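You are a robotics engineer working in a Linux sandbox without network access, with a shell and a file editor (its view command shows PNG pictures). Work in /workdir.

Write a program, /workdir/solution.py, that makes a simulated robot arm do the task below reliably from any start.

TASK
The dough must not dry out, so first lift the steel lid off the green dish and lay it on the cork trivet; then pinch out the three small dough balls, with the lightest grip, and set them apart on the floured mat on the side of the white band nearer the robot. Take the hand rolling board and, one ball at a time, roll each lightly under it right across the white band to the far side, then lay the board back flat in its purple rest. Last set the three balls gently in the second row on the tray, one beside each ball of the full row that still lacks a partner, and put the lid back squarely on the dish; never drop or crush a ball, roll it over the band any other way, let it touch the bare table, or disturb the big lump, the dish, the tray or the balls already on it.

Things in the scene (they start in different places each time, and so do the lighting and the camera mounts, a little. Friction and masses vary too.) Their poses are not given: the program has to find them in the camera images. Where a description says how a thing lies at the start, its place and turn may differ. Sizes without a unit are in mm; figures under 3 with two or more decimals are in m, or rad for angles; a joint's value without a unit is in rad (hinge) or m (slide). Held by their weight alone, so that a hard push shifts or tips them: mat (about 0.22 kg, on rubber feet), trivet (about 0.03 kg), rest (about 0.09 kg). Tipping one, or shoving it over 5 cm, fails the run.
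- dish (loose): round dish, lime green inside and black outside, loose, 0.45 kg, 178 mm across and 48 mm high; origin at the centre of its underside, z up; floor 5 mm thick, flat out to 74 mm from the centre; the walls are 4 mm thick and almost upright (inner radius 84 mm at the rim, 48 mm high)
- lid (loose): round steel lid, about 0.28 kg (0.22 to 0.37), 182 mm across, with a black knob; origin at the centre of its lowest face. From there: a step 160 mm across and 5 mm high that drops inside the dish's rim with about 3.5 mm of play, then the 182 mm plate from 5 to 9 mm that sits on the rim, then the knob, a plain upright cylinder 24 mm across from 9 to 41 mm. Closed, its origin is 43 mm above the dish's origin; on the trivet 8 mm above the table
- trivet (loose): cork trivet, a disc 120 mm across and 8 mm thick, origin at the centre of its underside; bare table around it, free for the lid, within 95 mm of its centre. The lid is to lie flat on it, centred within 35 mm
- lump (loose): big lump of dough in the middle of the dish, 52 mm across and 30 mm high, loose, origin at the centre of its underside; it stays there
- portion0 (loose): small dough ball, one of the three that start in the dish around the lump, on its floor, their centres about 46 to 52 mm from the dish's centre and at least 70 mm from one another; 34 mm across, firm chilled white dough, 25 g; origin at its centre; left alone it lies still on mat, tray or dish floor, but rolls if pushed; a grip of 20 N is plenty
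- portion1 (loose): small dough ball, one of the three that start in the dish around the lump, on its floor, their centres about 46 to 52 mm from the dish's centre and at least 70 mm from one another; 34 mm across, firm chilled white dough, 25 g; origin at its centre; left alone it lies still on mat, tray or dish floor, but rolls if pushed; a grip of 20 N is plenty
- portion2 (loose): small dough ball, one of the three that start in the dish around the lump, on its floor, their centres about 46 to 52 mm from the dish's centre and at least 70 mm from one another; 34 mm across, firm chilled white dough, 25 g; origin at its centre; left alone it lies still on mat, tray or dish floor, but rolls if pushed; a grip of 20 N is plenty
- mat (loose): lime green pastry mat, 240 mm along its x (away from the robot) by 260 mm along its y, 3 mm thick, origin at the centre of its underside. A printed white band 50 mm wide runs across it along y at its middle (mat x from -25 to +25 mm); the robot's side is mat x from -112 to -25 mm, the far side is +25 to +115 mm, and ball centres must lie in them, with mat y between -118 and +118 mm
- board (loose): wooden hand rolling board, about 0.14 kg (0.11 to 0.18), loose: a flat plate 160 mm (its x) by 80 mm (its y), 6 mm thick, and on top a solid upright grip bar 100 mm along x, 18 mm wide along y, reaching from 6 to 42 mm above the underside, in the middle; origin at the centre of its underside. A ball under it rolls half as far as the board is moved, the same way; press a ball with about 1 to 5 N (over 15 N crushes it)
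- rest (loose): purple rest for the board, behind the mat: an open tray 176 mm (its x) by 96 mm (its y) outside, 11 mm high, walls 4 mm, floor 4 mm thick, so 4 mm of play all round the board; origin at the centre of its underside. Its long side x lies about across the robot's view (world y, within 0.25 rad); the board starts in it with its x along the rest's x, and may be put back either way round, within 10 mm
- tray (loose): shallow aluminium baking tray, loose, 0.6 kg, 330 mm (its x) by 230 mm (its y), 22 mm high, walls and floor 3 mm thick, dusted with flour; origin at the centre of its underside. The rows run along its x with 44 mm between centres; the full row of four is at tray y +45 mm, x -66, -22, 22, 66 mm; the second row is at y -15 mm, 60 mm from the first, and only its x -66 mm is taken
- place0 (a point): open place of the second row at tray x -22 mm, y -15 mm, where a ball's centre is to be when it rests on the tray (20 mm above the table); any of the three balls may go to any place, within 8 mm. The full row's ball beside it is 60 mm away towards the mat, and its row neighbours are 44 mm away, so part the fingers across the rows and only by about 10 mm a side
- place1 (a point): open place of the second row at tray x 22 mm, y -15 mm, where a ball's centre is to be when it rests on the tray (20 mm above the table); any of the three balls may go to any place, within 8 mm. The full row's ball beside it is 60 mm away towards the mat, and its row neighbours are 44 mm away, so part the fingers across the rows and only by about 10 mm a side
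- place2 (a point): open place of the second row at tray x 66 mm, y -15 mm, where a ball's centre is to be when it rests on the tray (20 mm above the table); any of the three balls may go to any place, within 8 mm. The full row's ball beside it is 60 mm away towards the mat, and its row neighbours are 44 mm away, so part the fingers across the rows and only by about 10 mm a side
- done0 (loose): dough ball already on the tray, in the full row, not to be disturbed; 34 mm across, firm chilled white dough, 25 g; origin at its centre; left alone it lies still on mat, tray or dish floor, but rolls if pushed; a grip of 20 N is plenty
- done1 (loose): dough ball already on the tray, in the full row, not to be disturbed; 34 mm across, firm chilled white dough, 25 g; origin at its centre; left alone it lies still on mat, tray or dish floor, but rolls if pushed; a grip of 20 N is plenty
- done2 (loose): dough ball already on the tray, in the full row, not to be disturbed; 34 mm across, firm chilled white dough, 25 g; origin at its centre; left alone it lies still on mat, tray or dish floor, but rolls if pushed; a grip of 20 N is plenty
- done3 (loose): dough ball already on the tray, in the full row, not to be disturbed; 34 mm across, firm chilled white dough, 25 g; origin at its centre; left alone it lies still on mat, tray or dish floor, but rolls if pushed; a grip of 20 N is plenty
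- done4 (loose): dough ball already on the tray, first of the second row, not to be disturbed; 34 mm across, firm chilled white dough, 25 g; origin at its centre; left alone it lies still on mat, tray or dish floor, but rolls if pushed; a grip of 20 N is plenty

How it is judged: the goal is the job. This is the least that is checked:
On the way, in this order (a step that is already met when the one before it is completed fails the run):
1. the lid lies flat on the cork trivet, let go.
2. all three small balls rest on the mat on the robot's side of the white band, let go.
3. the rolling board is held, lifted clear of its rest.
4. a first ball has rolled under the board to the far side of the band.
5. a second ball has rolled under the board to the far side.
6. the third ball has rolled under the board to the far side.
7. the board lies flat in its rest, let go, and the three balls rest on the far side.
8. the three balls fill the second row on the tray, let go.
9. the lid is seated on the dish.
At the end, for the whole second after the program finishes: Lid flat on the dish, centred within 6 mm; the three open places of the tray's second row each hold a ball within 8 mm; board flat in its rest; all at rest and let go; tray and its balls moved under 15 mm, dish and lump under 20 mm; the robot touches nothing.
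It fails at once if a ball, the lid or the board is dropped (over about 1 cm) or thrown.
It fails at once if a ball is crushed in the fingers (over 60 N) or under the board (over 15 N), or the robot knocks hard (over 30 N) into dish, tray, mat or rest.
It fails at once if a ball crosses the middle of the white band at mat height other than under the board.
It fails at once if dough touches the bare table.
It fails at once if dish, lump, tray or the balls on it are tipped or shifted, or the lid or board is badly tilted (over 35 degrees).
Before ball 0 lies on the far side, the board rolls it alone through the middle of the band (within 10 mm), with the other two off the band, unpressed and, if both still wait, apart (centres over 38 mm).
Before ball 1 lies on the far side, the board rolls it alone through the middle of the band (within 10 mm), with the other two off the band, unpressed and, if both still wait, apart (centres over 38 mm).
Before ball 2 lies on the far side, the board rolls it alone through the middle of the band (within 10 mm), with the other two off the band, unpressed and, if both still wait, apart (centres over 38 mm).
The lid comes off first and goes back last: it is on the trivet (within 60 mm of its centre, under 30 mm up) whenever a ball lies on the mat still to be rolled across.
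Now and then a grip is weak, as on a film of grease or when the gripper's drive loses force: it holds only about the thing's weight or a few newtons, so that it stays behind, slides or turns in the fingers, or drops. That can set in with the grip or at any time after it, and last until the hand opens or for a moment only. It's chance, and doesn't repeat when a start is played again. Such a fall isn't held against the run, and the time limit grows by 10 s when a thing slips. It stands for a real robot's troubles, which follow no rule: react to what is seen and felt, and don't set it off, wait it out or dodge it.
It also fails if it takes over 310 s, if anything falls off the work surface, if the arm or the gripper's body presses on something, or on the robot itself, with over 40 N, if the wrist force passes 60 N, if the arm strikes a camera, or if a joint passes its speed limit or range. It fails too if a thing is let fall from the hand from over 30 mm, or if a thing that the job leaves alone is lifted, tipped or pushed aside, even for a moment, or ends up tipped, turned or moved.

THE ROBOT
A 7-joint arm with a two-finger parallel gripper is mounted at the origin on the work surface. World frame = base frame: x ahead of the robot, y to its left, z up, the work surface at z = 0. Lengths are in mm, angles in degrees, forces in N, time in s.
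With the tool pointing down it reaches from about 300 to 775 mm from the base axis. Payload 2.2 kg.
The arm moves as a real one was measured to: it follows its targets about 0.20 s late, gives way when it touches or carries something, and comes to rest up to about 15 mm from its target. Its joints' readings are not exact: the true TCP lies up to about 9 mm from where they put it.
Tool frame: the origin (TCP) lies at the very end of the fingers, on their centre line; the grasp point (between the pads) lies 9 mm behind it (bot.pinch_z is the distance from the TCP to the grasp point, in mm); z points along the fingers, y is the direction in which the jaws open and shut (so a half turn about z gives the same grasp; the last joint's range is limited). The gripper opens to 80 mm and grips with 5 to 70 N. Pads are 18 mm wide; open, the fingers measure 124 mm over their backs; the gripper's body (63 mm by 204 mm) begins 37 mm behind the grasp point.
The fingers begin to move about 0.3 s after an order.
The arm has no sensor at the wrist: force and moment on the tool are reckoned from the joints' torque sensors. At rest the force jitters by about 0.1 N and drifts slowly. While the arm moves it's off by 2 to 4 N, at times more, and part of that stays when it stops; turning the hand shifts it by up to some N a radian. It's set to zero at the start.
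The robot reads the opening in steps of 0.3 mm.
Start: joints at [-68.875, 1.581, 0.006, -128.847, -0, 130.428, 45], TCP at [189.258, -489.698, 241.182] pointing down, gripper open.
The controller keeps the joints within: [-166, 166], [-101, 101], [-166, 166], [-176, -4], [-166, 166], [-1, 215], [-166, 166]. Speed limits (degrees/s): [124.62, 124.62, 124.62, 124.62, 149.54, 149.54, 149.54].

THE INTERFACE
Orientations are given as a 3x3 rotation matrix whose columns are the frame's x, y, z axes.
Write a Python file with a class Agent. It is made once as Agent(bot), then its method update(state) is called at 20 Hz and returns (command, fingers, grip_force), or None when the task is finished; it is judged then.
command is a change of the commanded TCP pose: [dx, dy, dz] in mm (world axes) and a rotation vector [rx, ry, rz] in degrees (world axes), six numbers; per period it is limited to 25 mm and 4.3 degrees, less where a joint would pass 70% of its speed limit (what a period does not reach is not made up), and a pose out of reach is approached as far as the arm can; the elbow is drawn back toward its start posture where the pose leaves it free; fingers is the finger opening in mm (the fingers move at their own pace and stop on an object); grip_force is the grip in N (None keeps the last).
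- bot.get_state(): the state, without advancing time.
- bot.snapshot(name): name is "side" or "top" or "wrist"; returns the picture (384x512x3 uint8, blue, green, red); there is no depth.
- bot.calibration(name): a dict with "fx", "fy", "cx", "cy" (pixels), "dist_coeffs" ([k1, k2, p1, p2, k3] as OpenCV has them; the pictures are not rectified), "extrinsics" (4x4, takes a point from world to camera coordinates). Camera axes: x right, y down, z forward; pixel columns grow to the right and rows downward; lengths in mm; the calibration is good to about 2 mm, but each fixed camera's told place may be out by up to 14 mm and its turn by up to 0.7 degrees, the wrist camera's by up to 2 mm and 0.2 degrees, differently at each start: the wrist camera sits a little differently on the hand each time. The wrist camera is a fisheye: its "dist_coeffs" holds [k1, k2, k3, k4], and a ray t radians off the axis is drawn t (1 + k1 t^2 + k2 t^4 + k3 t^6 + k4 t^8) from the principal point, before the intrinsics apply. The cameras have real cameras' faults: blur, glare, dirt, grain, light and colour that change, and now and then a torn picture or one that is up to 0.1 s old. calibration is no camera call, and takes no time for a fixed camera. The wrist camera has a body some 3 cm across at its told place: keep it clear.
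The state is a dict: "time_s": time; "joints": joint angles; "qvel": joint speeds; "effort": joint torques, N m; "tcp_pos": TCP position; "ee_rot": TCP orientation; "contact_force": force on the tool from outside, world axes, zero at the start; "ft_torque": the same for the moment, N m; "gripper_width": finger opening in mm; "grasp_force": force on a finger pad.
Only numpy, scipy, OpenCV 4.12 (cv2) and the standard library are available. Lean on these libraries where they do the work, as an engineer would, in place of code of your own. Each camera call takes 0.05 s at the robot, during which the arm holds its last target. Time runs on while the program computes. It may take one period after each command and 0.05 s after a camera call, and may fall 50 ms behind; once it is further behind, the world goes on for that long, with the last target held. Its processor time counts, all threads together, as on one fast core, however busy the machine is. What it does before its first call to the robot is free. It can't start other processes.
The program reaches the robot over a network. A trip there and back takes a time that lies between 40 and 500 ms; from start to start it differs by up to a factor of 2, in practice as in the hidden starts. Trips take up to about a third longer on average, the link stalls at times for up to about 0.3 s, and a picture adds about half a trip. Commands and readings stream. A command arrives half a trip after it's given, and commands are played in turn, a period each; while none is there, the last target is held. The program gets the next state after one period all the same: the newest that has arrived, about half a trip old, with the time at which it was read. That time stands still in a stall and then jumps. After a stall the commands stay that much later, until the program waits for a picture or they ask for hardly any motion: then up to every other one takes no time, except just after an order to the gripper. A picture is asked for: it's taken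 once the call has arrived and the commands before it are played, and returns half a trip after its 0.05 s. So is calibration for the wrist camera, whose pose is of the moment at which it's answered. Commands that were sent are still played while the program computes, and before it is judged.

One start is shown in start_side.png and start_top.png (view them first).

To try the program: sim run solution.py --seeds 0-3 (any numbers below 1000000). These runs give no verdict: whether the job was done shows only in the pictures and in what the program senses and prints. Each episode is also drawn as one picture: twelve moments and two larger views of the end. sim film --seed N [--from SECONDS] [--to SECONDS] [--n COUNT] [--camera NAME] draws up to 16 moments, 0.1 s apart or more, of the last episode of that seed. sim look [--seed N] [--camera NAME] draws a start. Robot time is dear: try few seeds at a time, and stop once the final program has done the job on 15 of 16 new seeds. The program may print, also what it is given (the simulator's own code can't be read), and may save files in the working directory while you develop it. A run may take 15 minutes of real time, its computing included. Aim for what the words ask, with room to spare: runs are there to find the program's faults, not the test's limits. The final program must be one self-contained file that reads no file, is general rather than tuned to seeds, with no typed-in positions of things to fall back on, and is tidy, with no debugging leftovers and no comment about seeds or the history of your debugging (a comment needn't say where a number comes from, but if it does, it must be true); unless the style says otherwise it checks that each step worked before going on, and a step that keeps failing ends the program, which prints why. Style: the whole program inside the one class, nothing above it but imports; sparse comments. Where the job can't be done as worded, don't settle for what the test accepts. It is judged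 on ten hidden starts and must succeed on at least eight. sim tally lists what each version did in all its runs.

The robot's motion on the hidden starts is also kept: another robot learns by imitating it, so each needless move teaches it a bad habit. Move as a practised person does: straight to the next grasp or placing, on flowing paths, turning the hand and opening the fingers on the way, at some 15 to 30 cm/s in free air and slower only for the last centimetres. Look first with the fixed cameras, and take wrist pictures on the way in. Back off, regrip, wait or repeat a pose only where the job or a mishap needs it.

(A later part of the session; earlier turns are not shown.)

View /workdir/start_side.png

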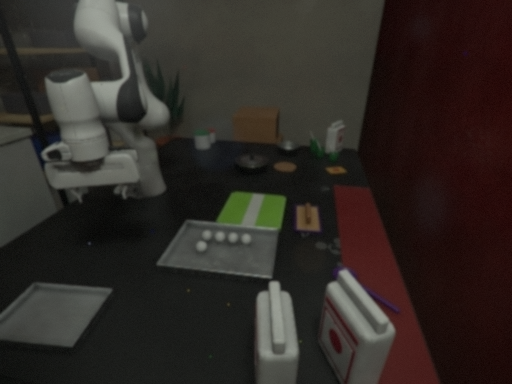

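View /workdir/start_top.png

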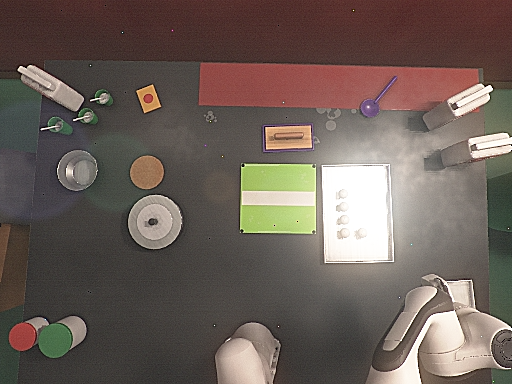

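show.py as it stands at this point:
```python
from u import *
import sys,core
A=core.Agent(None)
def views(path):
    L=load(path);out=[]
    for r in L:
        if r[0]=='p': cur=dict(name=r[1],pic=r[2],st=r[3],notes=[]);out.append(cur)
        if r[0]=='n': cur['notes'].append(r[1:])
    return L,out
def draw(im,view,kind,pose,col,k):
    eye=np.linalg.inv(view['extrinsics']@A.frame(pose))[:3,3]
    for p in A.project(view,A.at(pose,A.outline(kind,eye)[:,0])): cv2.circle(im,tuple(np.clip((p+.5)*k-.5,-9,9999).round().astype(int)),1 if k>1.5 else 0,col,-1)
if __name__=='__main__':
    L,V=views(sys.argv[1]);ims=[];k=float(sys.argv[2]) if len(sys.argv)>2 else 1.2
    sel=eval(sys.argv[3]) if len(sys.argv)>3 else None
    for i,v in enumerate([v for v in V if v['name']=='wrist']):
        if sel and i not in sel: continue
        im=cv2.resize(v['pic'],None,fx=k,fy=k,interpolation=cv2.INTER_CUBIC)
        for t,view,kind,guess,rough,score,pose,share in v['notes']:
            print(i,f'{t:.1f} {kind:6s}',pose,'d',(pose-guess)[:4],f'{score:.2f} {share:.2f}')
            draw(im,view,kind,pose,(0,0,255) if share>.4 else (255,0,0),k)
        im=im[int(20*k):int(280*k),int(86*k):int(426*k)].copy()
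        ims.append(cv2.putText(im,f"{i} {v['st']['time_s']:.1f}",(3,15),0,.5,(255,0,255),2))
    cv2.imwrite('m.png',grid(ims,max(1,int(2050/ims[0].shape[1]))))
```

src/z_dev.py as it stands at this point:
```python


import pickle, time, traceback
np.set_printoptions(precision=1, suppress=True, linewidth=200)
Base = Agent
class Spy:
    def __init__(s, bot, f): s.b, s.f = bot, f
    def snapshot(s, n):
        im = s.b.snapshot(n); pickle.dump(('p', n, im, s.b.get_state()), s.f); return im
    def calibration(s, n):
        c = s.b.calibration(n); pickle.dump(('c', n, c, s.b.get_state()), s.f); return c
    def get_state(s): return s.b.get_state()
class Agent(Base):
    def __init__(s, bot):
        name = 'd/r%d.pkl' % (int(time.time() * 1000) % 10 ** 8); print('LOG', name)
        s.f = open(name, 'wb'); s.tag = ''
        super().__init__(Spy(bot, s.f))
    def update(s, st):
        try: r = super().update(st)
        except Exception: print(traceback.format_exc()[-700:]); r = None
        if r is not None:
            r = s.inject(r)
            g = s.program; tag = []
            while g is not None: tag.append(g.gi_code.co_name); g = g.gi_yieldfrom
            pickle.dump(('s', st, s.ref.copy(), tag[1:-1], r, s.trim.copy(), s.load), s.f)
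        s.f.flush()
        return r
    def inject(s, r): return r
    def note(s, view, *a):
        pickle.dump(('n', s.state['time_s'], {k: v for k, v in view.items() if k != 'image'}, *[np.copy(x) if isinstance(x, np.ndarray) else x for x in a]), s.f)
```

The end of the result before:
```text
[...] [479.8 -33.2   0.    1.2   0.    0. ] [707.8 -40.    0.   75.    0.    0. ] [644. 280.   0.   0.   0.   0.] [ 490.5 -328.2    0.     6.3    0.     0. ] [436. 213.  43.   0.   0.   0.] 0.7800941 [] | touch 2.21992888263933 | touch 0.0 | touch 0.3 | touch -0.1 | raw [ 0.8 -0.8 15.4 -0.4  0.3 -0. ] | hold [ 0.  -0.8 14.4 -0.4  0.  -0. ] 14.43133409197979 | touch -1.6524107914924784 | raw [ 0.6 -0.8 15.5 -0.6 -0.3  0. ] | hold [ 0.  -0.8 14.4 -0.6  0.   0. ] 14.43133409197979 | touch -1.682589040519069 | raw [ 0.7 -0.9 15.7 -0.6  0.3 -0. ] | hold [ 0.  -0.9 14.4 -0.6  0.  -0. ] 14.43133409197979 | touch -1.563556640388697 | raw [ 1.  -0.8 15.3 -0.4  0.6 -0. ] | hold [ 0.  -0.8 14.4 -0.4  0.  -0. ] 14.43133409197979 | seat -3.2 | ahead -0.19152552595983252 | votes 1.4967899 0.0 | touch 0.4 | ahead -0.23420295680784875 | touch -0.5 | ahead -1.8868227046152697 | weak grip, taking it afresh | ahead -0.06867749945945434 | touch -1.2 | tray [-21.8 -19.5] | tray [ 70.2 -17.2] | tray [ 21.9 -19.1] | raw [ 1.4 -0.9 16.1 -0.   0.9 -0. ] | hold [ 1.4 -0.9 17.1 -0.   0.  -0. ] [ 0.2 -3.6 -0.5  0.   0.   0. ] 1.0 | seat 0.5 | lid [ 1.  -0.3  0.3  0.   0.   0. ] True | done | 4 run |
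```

```bash
cd /workdir; sed -i "s/(int(time.time() \* 1000) % 10 \*\* 8)/(int(time.time()) % 10 ** 5 * 1000 + int.from_bytes(__import__('os').urandom(2),'big') % 1000)/" src/z_dev.py; python3 show.py d/r17180490.pkl 1.5 "range(6,14)"; cp m.png m0.png; python3 show.py d/r17180579.pkl 2 "[0,1]+list(range(14,24))"
```

View /workdir/m0.png

View /workdir/m.png

```text
6 42.7 board  [ 368.9 -101.2   57.5    0.1    0.9    0.1] d [ 1.  -0.1 -2.6  0.1] 0.00 0.98
6 42.7 ball   [418.3  39.6  21.1   0.    0.    0. ] d [-1.9 -1.8  0.   0. ] 0.98 0.92
6 42.7 ball   [418.1 -31.9  21.1   0.    0.    0. ] d [-2.3 -1.3  0.   0. ] 0.95 1.00
7 48.6 board  [370.1 -32.2  58.2   0.1   1.1   0. ] d [ 1.1 -0.1 -2.8 -0. ] 0.00 0.93
7 48.6 ball   [525.  -96.6  21.1   0.    0.    0. ] d [1.9 5.8 0.  0. ] 0.96 1.00
7 48.6 ball   [417.8  41.   21.1   0.    0.    0. ] d [-2.4 -0.5  0.   0. ] 0.98 1.00
8 54.5 board  [370.   40.9  59.6   0.3  -0.2  -0.1] d [ 0.9  0.6 -1.4  0.3] 0.00 0.84
8 54.5 ball   [529.5 -97.8  21.1   0.    0.    0. ] d [6.4 4.5 0.  0. ] 0.96 0.97
8 54.5 ball   [525.4 -27.1  21.1   0.    0.    0. ] d [3.  3.3 0.  0. ] 0.96 1.00
9 60.9 board  [689.4 -38.4  46.5 102.4   0.7  -0.1] d [-0.3  1.1 -2.5  0.1] 0.00 1.00
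9 60.9 ball   [ 504.2 -122.6   21.1    0.     0.     0. ] d [-18.9 -20.2   0.    0. ] 0.38 0.47
9 60.9 ball   [529.6  33.   21.1   0.    0.    0. ] d [ 7.1 -8.6  0.   0. ] 0.38 0.56
9 60.9 ball   [516.8 -39.   21.1   0.    0.    0. ] d [-5.6 -8.6  0.   0. ] 0.20 0.39
10 64.6 ball   [ 520.1 -102.2   21.1    0.     0.     0. ] d [15.9 20.4  0.   0. ] 0.81 0.61
11 71.5 board  [691.7 -42.2   8.3 104.    0.    0. ] d [ 0.9 -1.7 -1.3  0.4] 1.05 0.98
11 71.5 rest   [690.8 -41.3   7.5 103.3   0.    0. ] d [-0.1 -0.8  1.9 -0.2] 0.81 1.00
12 75.7 board  [ 372.4 -100.3   58.7    0.1    1.4   -0. ] d [ 3.2 -0.3 -2.4 -0.3] 0.00 0.98
12 75.7 ball   [521.   40.7  21.1   0.    0.    0. ] d [-1.5 -0.9  0.   0. ] 0.97 0.94
12 75.7 ball   [520.4 -30.7  21.1   0.    0.    0. ] d [-2.  -0.3  0.   0. ] 0.99 1.00
13 82.0 board  [688.2 -41.4  49.2 101.7   0.7  -0.1] d [-0.5  3.2 -2.2 -0.2] 0.00 1.00
13 82.0 ball   [ 500.7 -123.8   21.1    0.     0.     0. ] d [-22.6 -21.4   0.    0. ] 0.46 0.53
13 82.0 ball   [522.3  34.   21.1   0.    0.    0. ] d [-0.2 -7.6  0.   0. ] 0.56 0.67
13 82.0 ball   [520.8 -38.1  21.1   0.    0.    0. ] d [-1.6 -7.7  0.   0. ] 0.45 0.56
0 4.4 lid    [383.3 276.2  45.7  16.1   0.    0. ] d [13.3  6.2  2.7  0. ] 0.84 0.92
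0 4.4 trivet [630.4 345.5   3.    0.    0.    0. ] d [9.1 7.3 0.3 0. ] 1.18 0.95
1 11.9 dish   [383.5 276.1   5.8   0.    0.    0. ] d [ 0.2 -0.1  3.   0. ] 0.67 0.98
1 11.9 ball   [424.5 298.3  27.8   0.    0.    0. ] d [41.  22.2  0.   0. ] 0.88 0.97
1 11.9 ball   [389.4 230.2  27.8   0.    0.    0. ] d [  5.8 -45.9   0.    0. ] 0.83 0.88
1 11.9 ball   [343.2 301.7  27.8   0.    0.    0. ] d [-40.3  25.6   0.    0. ] 0.48 0.74
1 11.9 lid    [630.1 352.3  14.4  16.1   0.    0. ] d [-0.3  6.8  3.4  0. ] 0.86 0.82
14 72.6 ball   [543.2 -17.3  24.4   0.    0.    0. ] d [-0.4  1.4  0.   0. ] 0.74 0.96
15 79.1 ball   [548.8  51.7  24.4   0.    0.    0. ] d [ 1.7 -3.   0.   0. ] 0.66 0.86
16 80.5 ball   [548.6  52.4  24.4   0.    0.    0. ] d [-0.2  0.8  0.   0. ] 0.80 0.96
17 85.9 tray   [ 517.8 -291.1    4.9    1.5    0.1   -1.1] d [ 1.8  4.5 -0.1 -0.1] 0.76 1.00
17 85.9 ball   [ 583.2 -309.5   25.3    0.     0.     0. ] d [-1.  -5.5  0.   0.1] 0.34 0.67
17 85.9 ball   [ 583.  -309.5   25.3    0.     0.     0. ] d [-1.1 -5.5  0.   0.1] 0.38 0.72
17 85.9 ball   [ 494.7 -313.3   25.3    0.     0.     0. ] d [-1.5 -7.   0.   0.1] 0.35 0.56
17 85.9 ball   [ 494.7 -313.5   25.3    0.     0.     0. ] d [-1.5 -7.3  0.   0.1] 0.47 0.56
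17 85.9 ball   [ 539.1 -311.3   25.3    0.     0.     0. ] d [-1.  -6.1  0.   0.1] 0.34 0.47
17 85.9 ball   [ 539.1 -311.3   25.3    0.     0.     0. ] d [-1.1 -6.2  0.   0.1] 0.37 0.50
18 89.2 lid    [629.9 343.5  12.5 -69.3   0.    0. ] d [-0.5 -2.   1.5  0. ] 0.83 0.89
19 93.2 lid    [429.8 291.4  68.5 -69.3  -1.2   0.1] d [-0.6  2.4  0.9  0. ] 0.00 0.88
19 93.2 dish   [389.  274.4   5.7   0.    0.    0. ] d [ 5.4 -1.7 -0.1  0. ] 0.00 0.91
20 98.0 lid    [382.6 271.4  46.5 -69.3   0.    0. ] d [-6.3 -3.   0.8  0. ] 0.80 0.89
```

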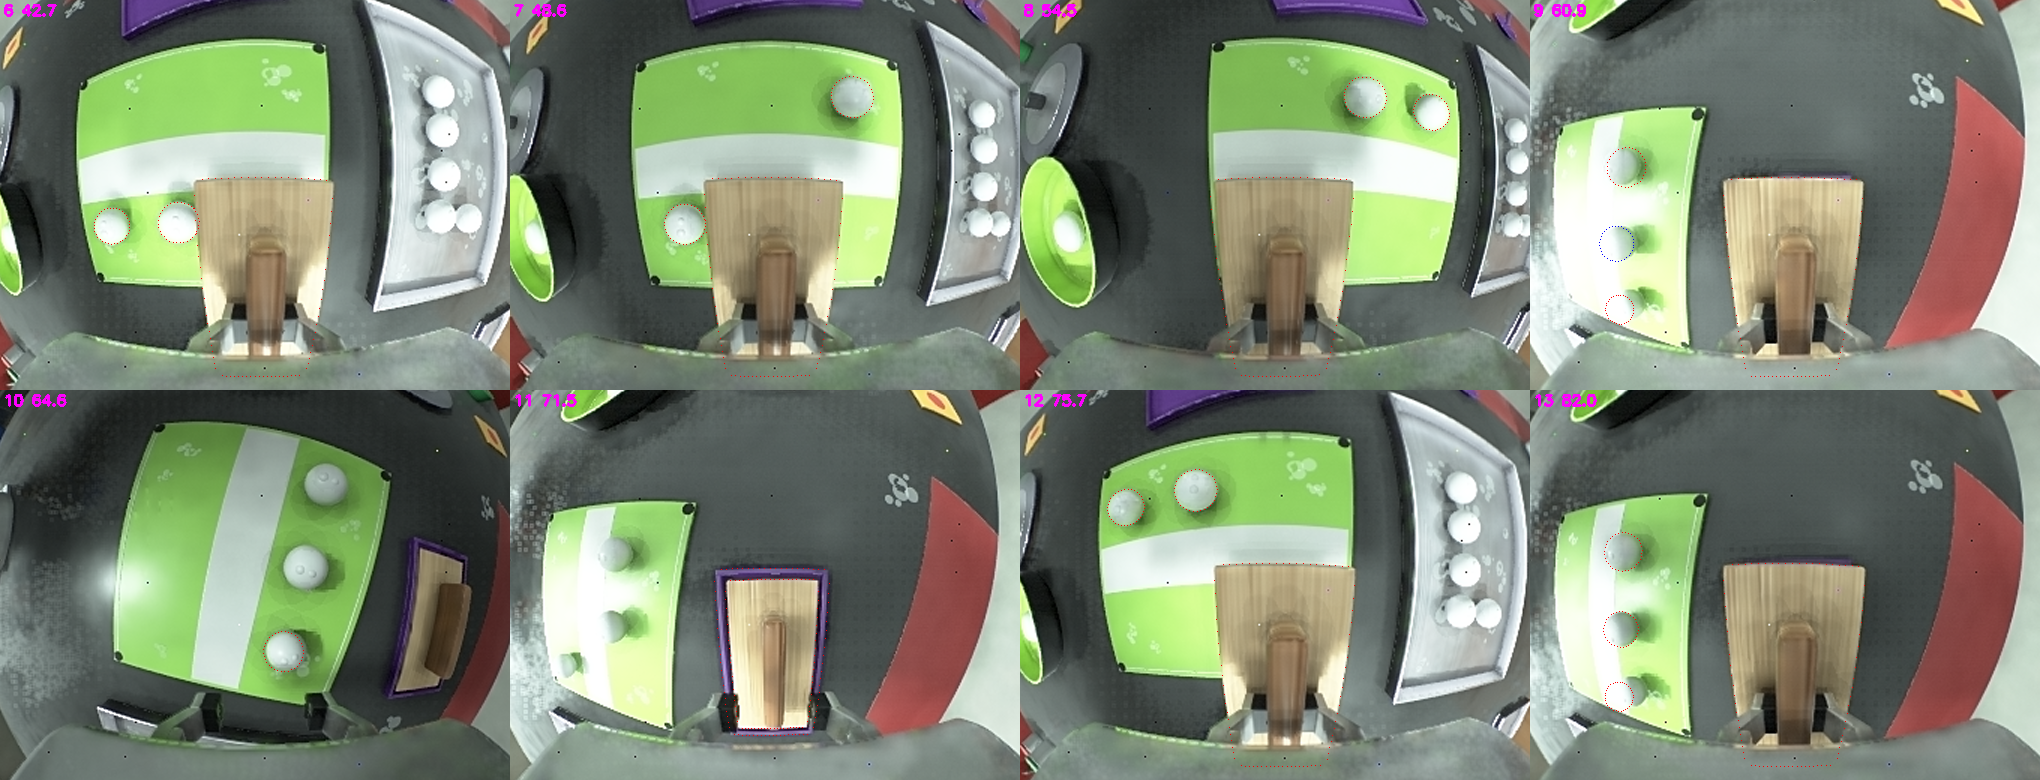

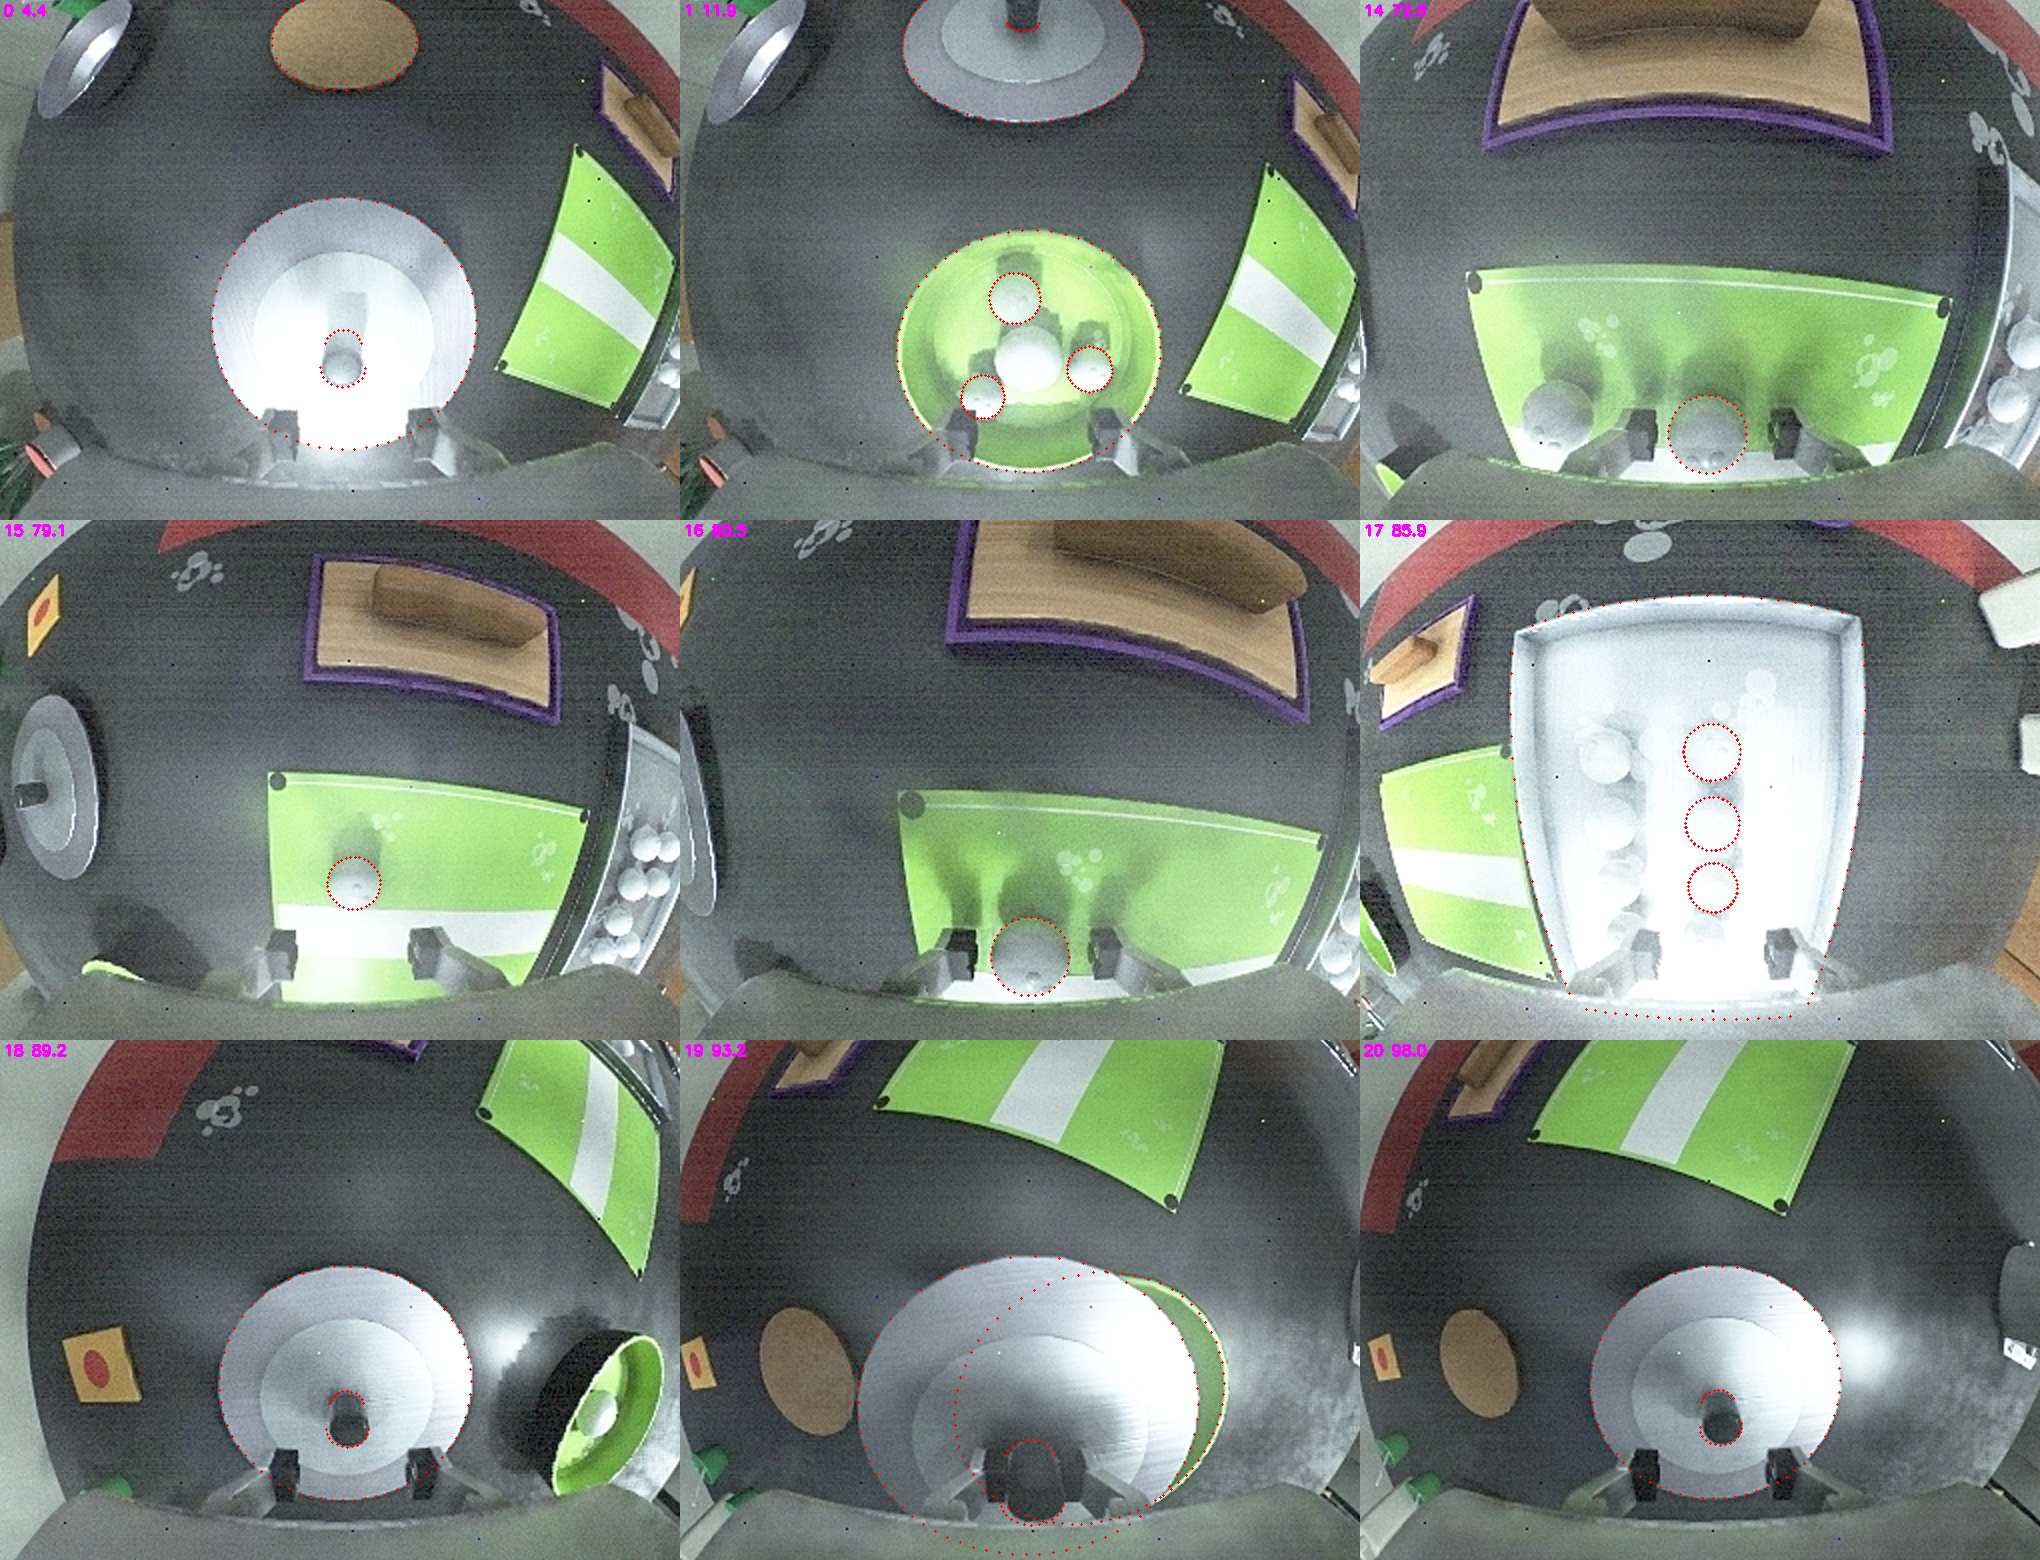

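```bash
cd /workdir; cp dev.py probe2.py; cat >> probe2.py <<'E'
Dev = Agent
class Agent(Dev):
    def run(s):
        s.start_motion(); yield from s.survey()
        c = s.level(s.at(s.mat, [-50, 0, 75]), 0, 0)
        def pic(tag):
            s.state = s.bot.get_state(); im = s.bot.snapshot('wrist'); s.state = s.bot.get_state()
            v = s.wrist_view(im); v['hand'] = s.hand(); v['extrinsics'] = s.wrist['extrinsics'] @ np.linalg.inv(v['hand'])
            p, sh = s.fit(v, 'mat', s.find(v, 'mat', s.mat, 30, [s.mat[3]])[0], [6, 6, 5, 3, 2, 2]); s.mat = s.level(p, 0, p[3])
            print(tag, round(s.state['time_s'], 2), p, 'v', s.velocity(), 'q3', round(s.state['joints'][2]))
        for name, off in [('start', None), ('from+y', [0, 120, 0, 0]), ('from-y', [0, -120, 0, 0]), ('from+x', [120, 0, 0, 0]), ('fromz', [0, 0, 80, 0]), ('yaw', [0, 0, 0, 0])]:
            if name == 'yaw':
                for w in (70, -70):
                    yield from s.travel(c + [0, 0, 0, w, 0, 0]); yield from s.finish(); yield from s.wait(12); pic('yaw%d' % w)
                break
            if off is not None:
                yield from s.travel(c + np.r_[off, 0, 0]); yield from s.finish()
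            yield from s.travel(c); yield from s.finish(2); pic(name); pic(name); pic(name); yield from s.wait(10); pic(name + ' rest')
E
sim run probe2.py --seeds 6
```

```text
seed 6: ran (21.03 s, 0.28 s of it while the program computed)
  peaks (forces smoothed over 0.04 s; joint_speed as a share of its limit): {'wrist_N': 1.4, 'joint_speed': 0.47}
  printed:
    LOG d/r17388142.pkl
    [481.7 -17.3   0.   -2.1   0.    0. ] [706.5  -8.2   0.   87.    0.    0. ] [608. 332.   0.   0.   0.   0.] [ 513.4 -289.4    0.     0.8    0.     0. ] [370. 270.  43.   0.   0.   0.] 0.4536404 []
    start 3.28 [494.5  -8.7  -0.4  -0.8  -0.5  -0.3] v [ 22.   55.5 -61.3] q3 20
    start 3.4 [493.1 -13.7   3.3  -1.3  -0.6  -0.3] v [  8.1  10.1 -18.5] q3 20
    start 3.52 [492.9 -15.7   5.5  -1.5  -0.8  -0.6] v [ 6.5 -9.5  3.4] q3 19
    start rest 4.15 [492.3 -15.3   5.1  -1.4  -0.7  -0.5] v [-2.  -0.4 -2.7] q3 17
    from+y 5.96 [492.7 -23.8   5.6  -1.6  -0.8  -0.6] v [  -1.9 -103.3   -1.3] q3 9
    from+y 6.09 [492.4 -17.3   5.6  -1.4  -0.8  -0.5] v [-0.1 -2.5 -0.1] q3 8
    from+y 6.2 [492.4 -15.1   5.4  -1.4  -0.7  -0.4] v [-0.4  0.6 -0.2] q3 8
    from+y rest 6.82 [492.3 -15.5   5.5  -1.4  -0.7  -0.4] v [-0.4  0.6 -0.6] q3 8
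    from-y 8.64 [491.7  -5.8   5.6  -1.4  -0.8  -0.3] v [-5.2 93.8 -0.6] q3 5
    from-y 8.76 [492.2 -13.    5.5  -1.5  -0.7  -0.3] v [-3.2  8.3 -2.1] q3 5
    from-y 8.88 [492.6 -15.    5.7  -1.4  -0.7  -0.4] v [0.6 0.3 0.2] q3 5
    from-y rest 9.51 [492.5 -15.    5.5  -1.4  -0.8  -0.5] v [-0.2  0.1 -0. ] q3 5
    from+x 11.32 [483.1 -15.2   6.   -1.4  -1.   -0.6] v [-96.1   1.6   4.7] q3 3
    from+x 11.44 [489.4 -15.3   5.5  -1.4  -0.9  -0.4] v [-29.    1.    0.9] q3 3
    from+x 11.57 [492.1 -14.9   5.5  -1.5  -0.8  -0.5] v [-1.  -0.1 -0.6] q3 3
    from+x rest 12.18 [492.1 -15.2   4.6  -1.5  -0.7  -0.4] v [ -4.   -2.9 -12. ] q3 2
    fromz 13.9 [491.8 -15.4  -1.5  -1.4  -0.6  -0.4] v [ -9.3  -0.6 -90.7] q3 2
    fromz 14.03 [492.1 -14.9   2.1  -1.4  -0.7  -0.4] v [ -2.   -0.1 -26.1] q3 2
    fromz 14.14 [492.8 -14.9   5.5  -1.4  -0.8  -0.4] v [6.3 0.7 2.2] q3 2
    fromz rest 14.76 [492.5 -14.6   5.4  -1.4  -0.8  -0.5] v [1.3 0.7 0.6] q3 2
    yaw70 16.68 [492.2 -13.2   5.1  -1.1  -0.6  -0.6] v [-1.1 -1.5 -1.7] q3 7
    yaw-70 19.72 [491.1 -15.5   5.6  -1.7  -0.9  -0.3] v [-0.4  4.  -0.5] q3 -9
seed 6 drawn, picture: /workdir/pics/film_13_6.png
1 run
```

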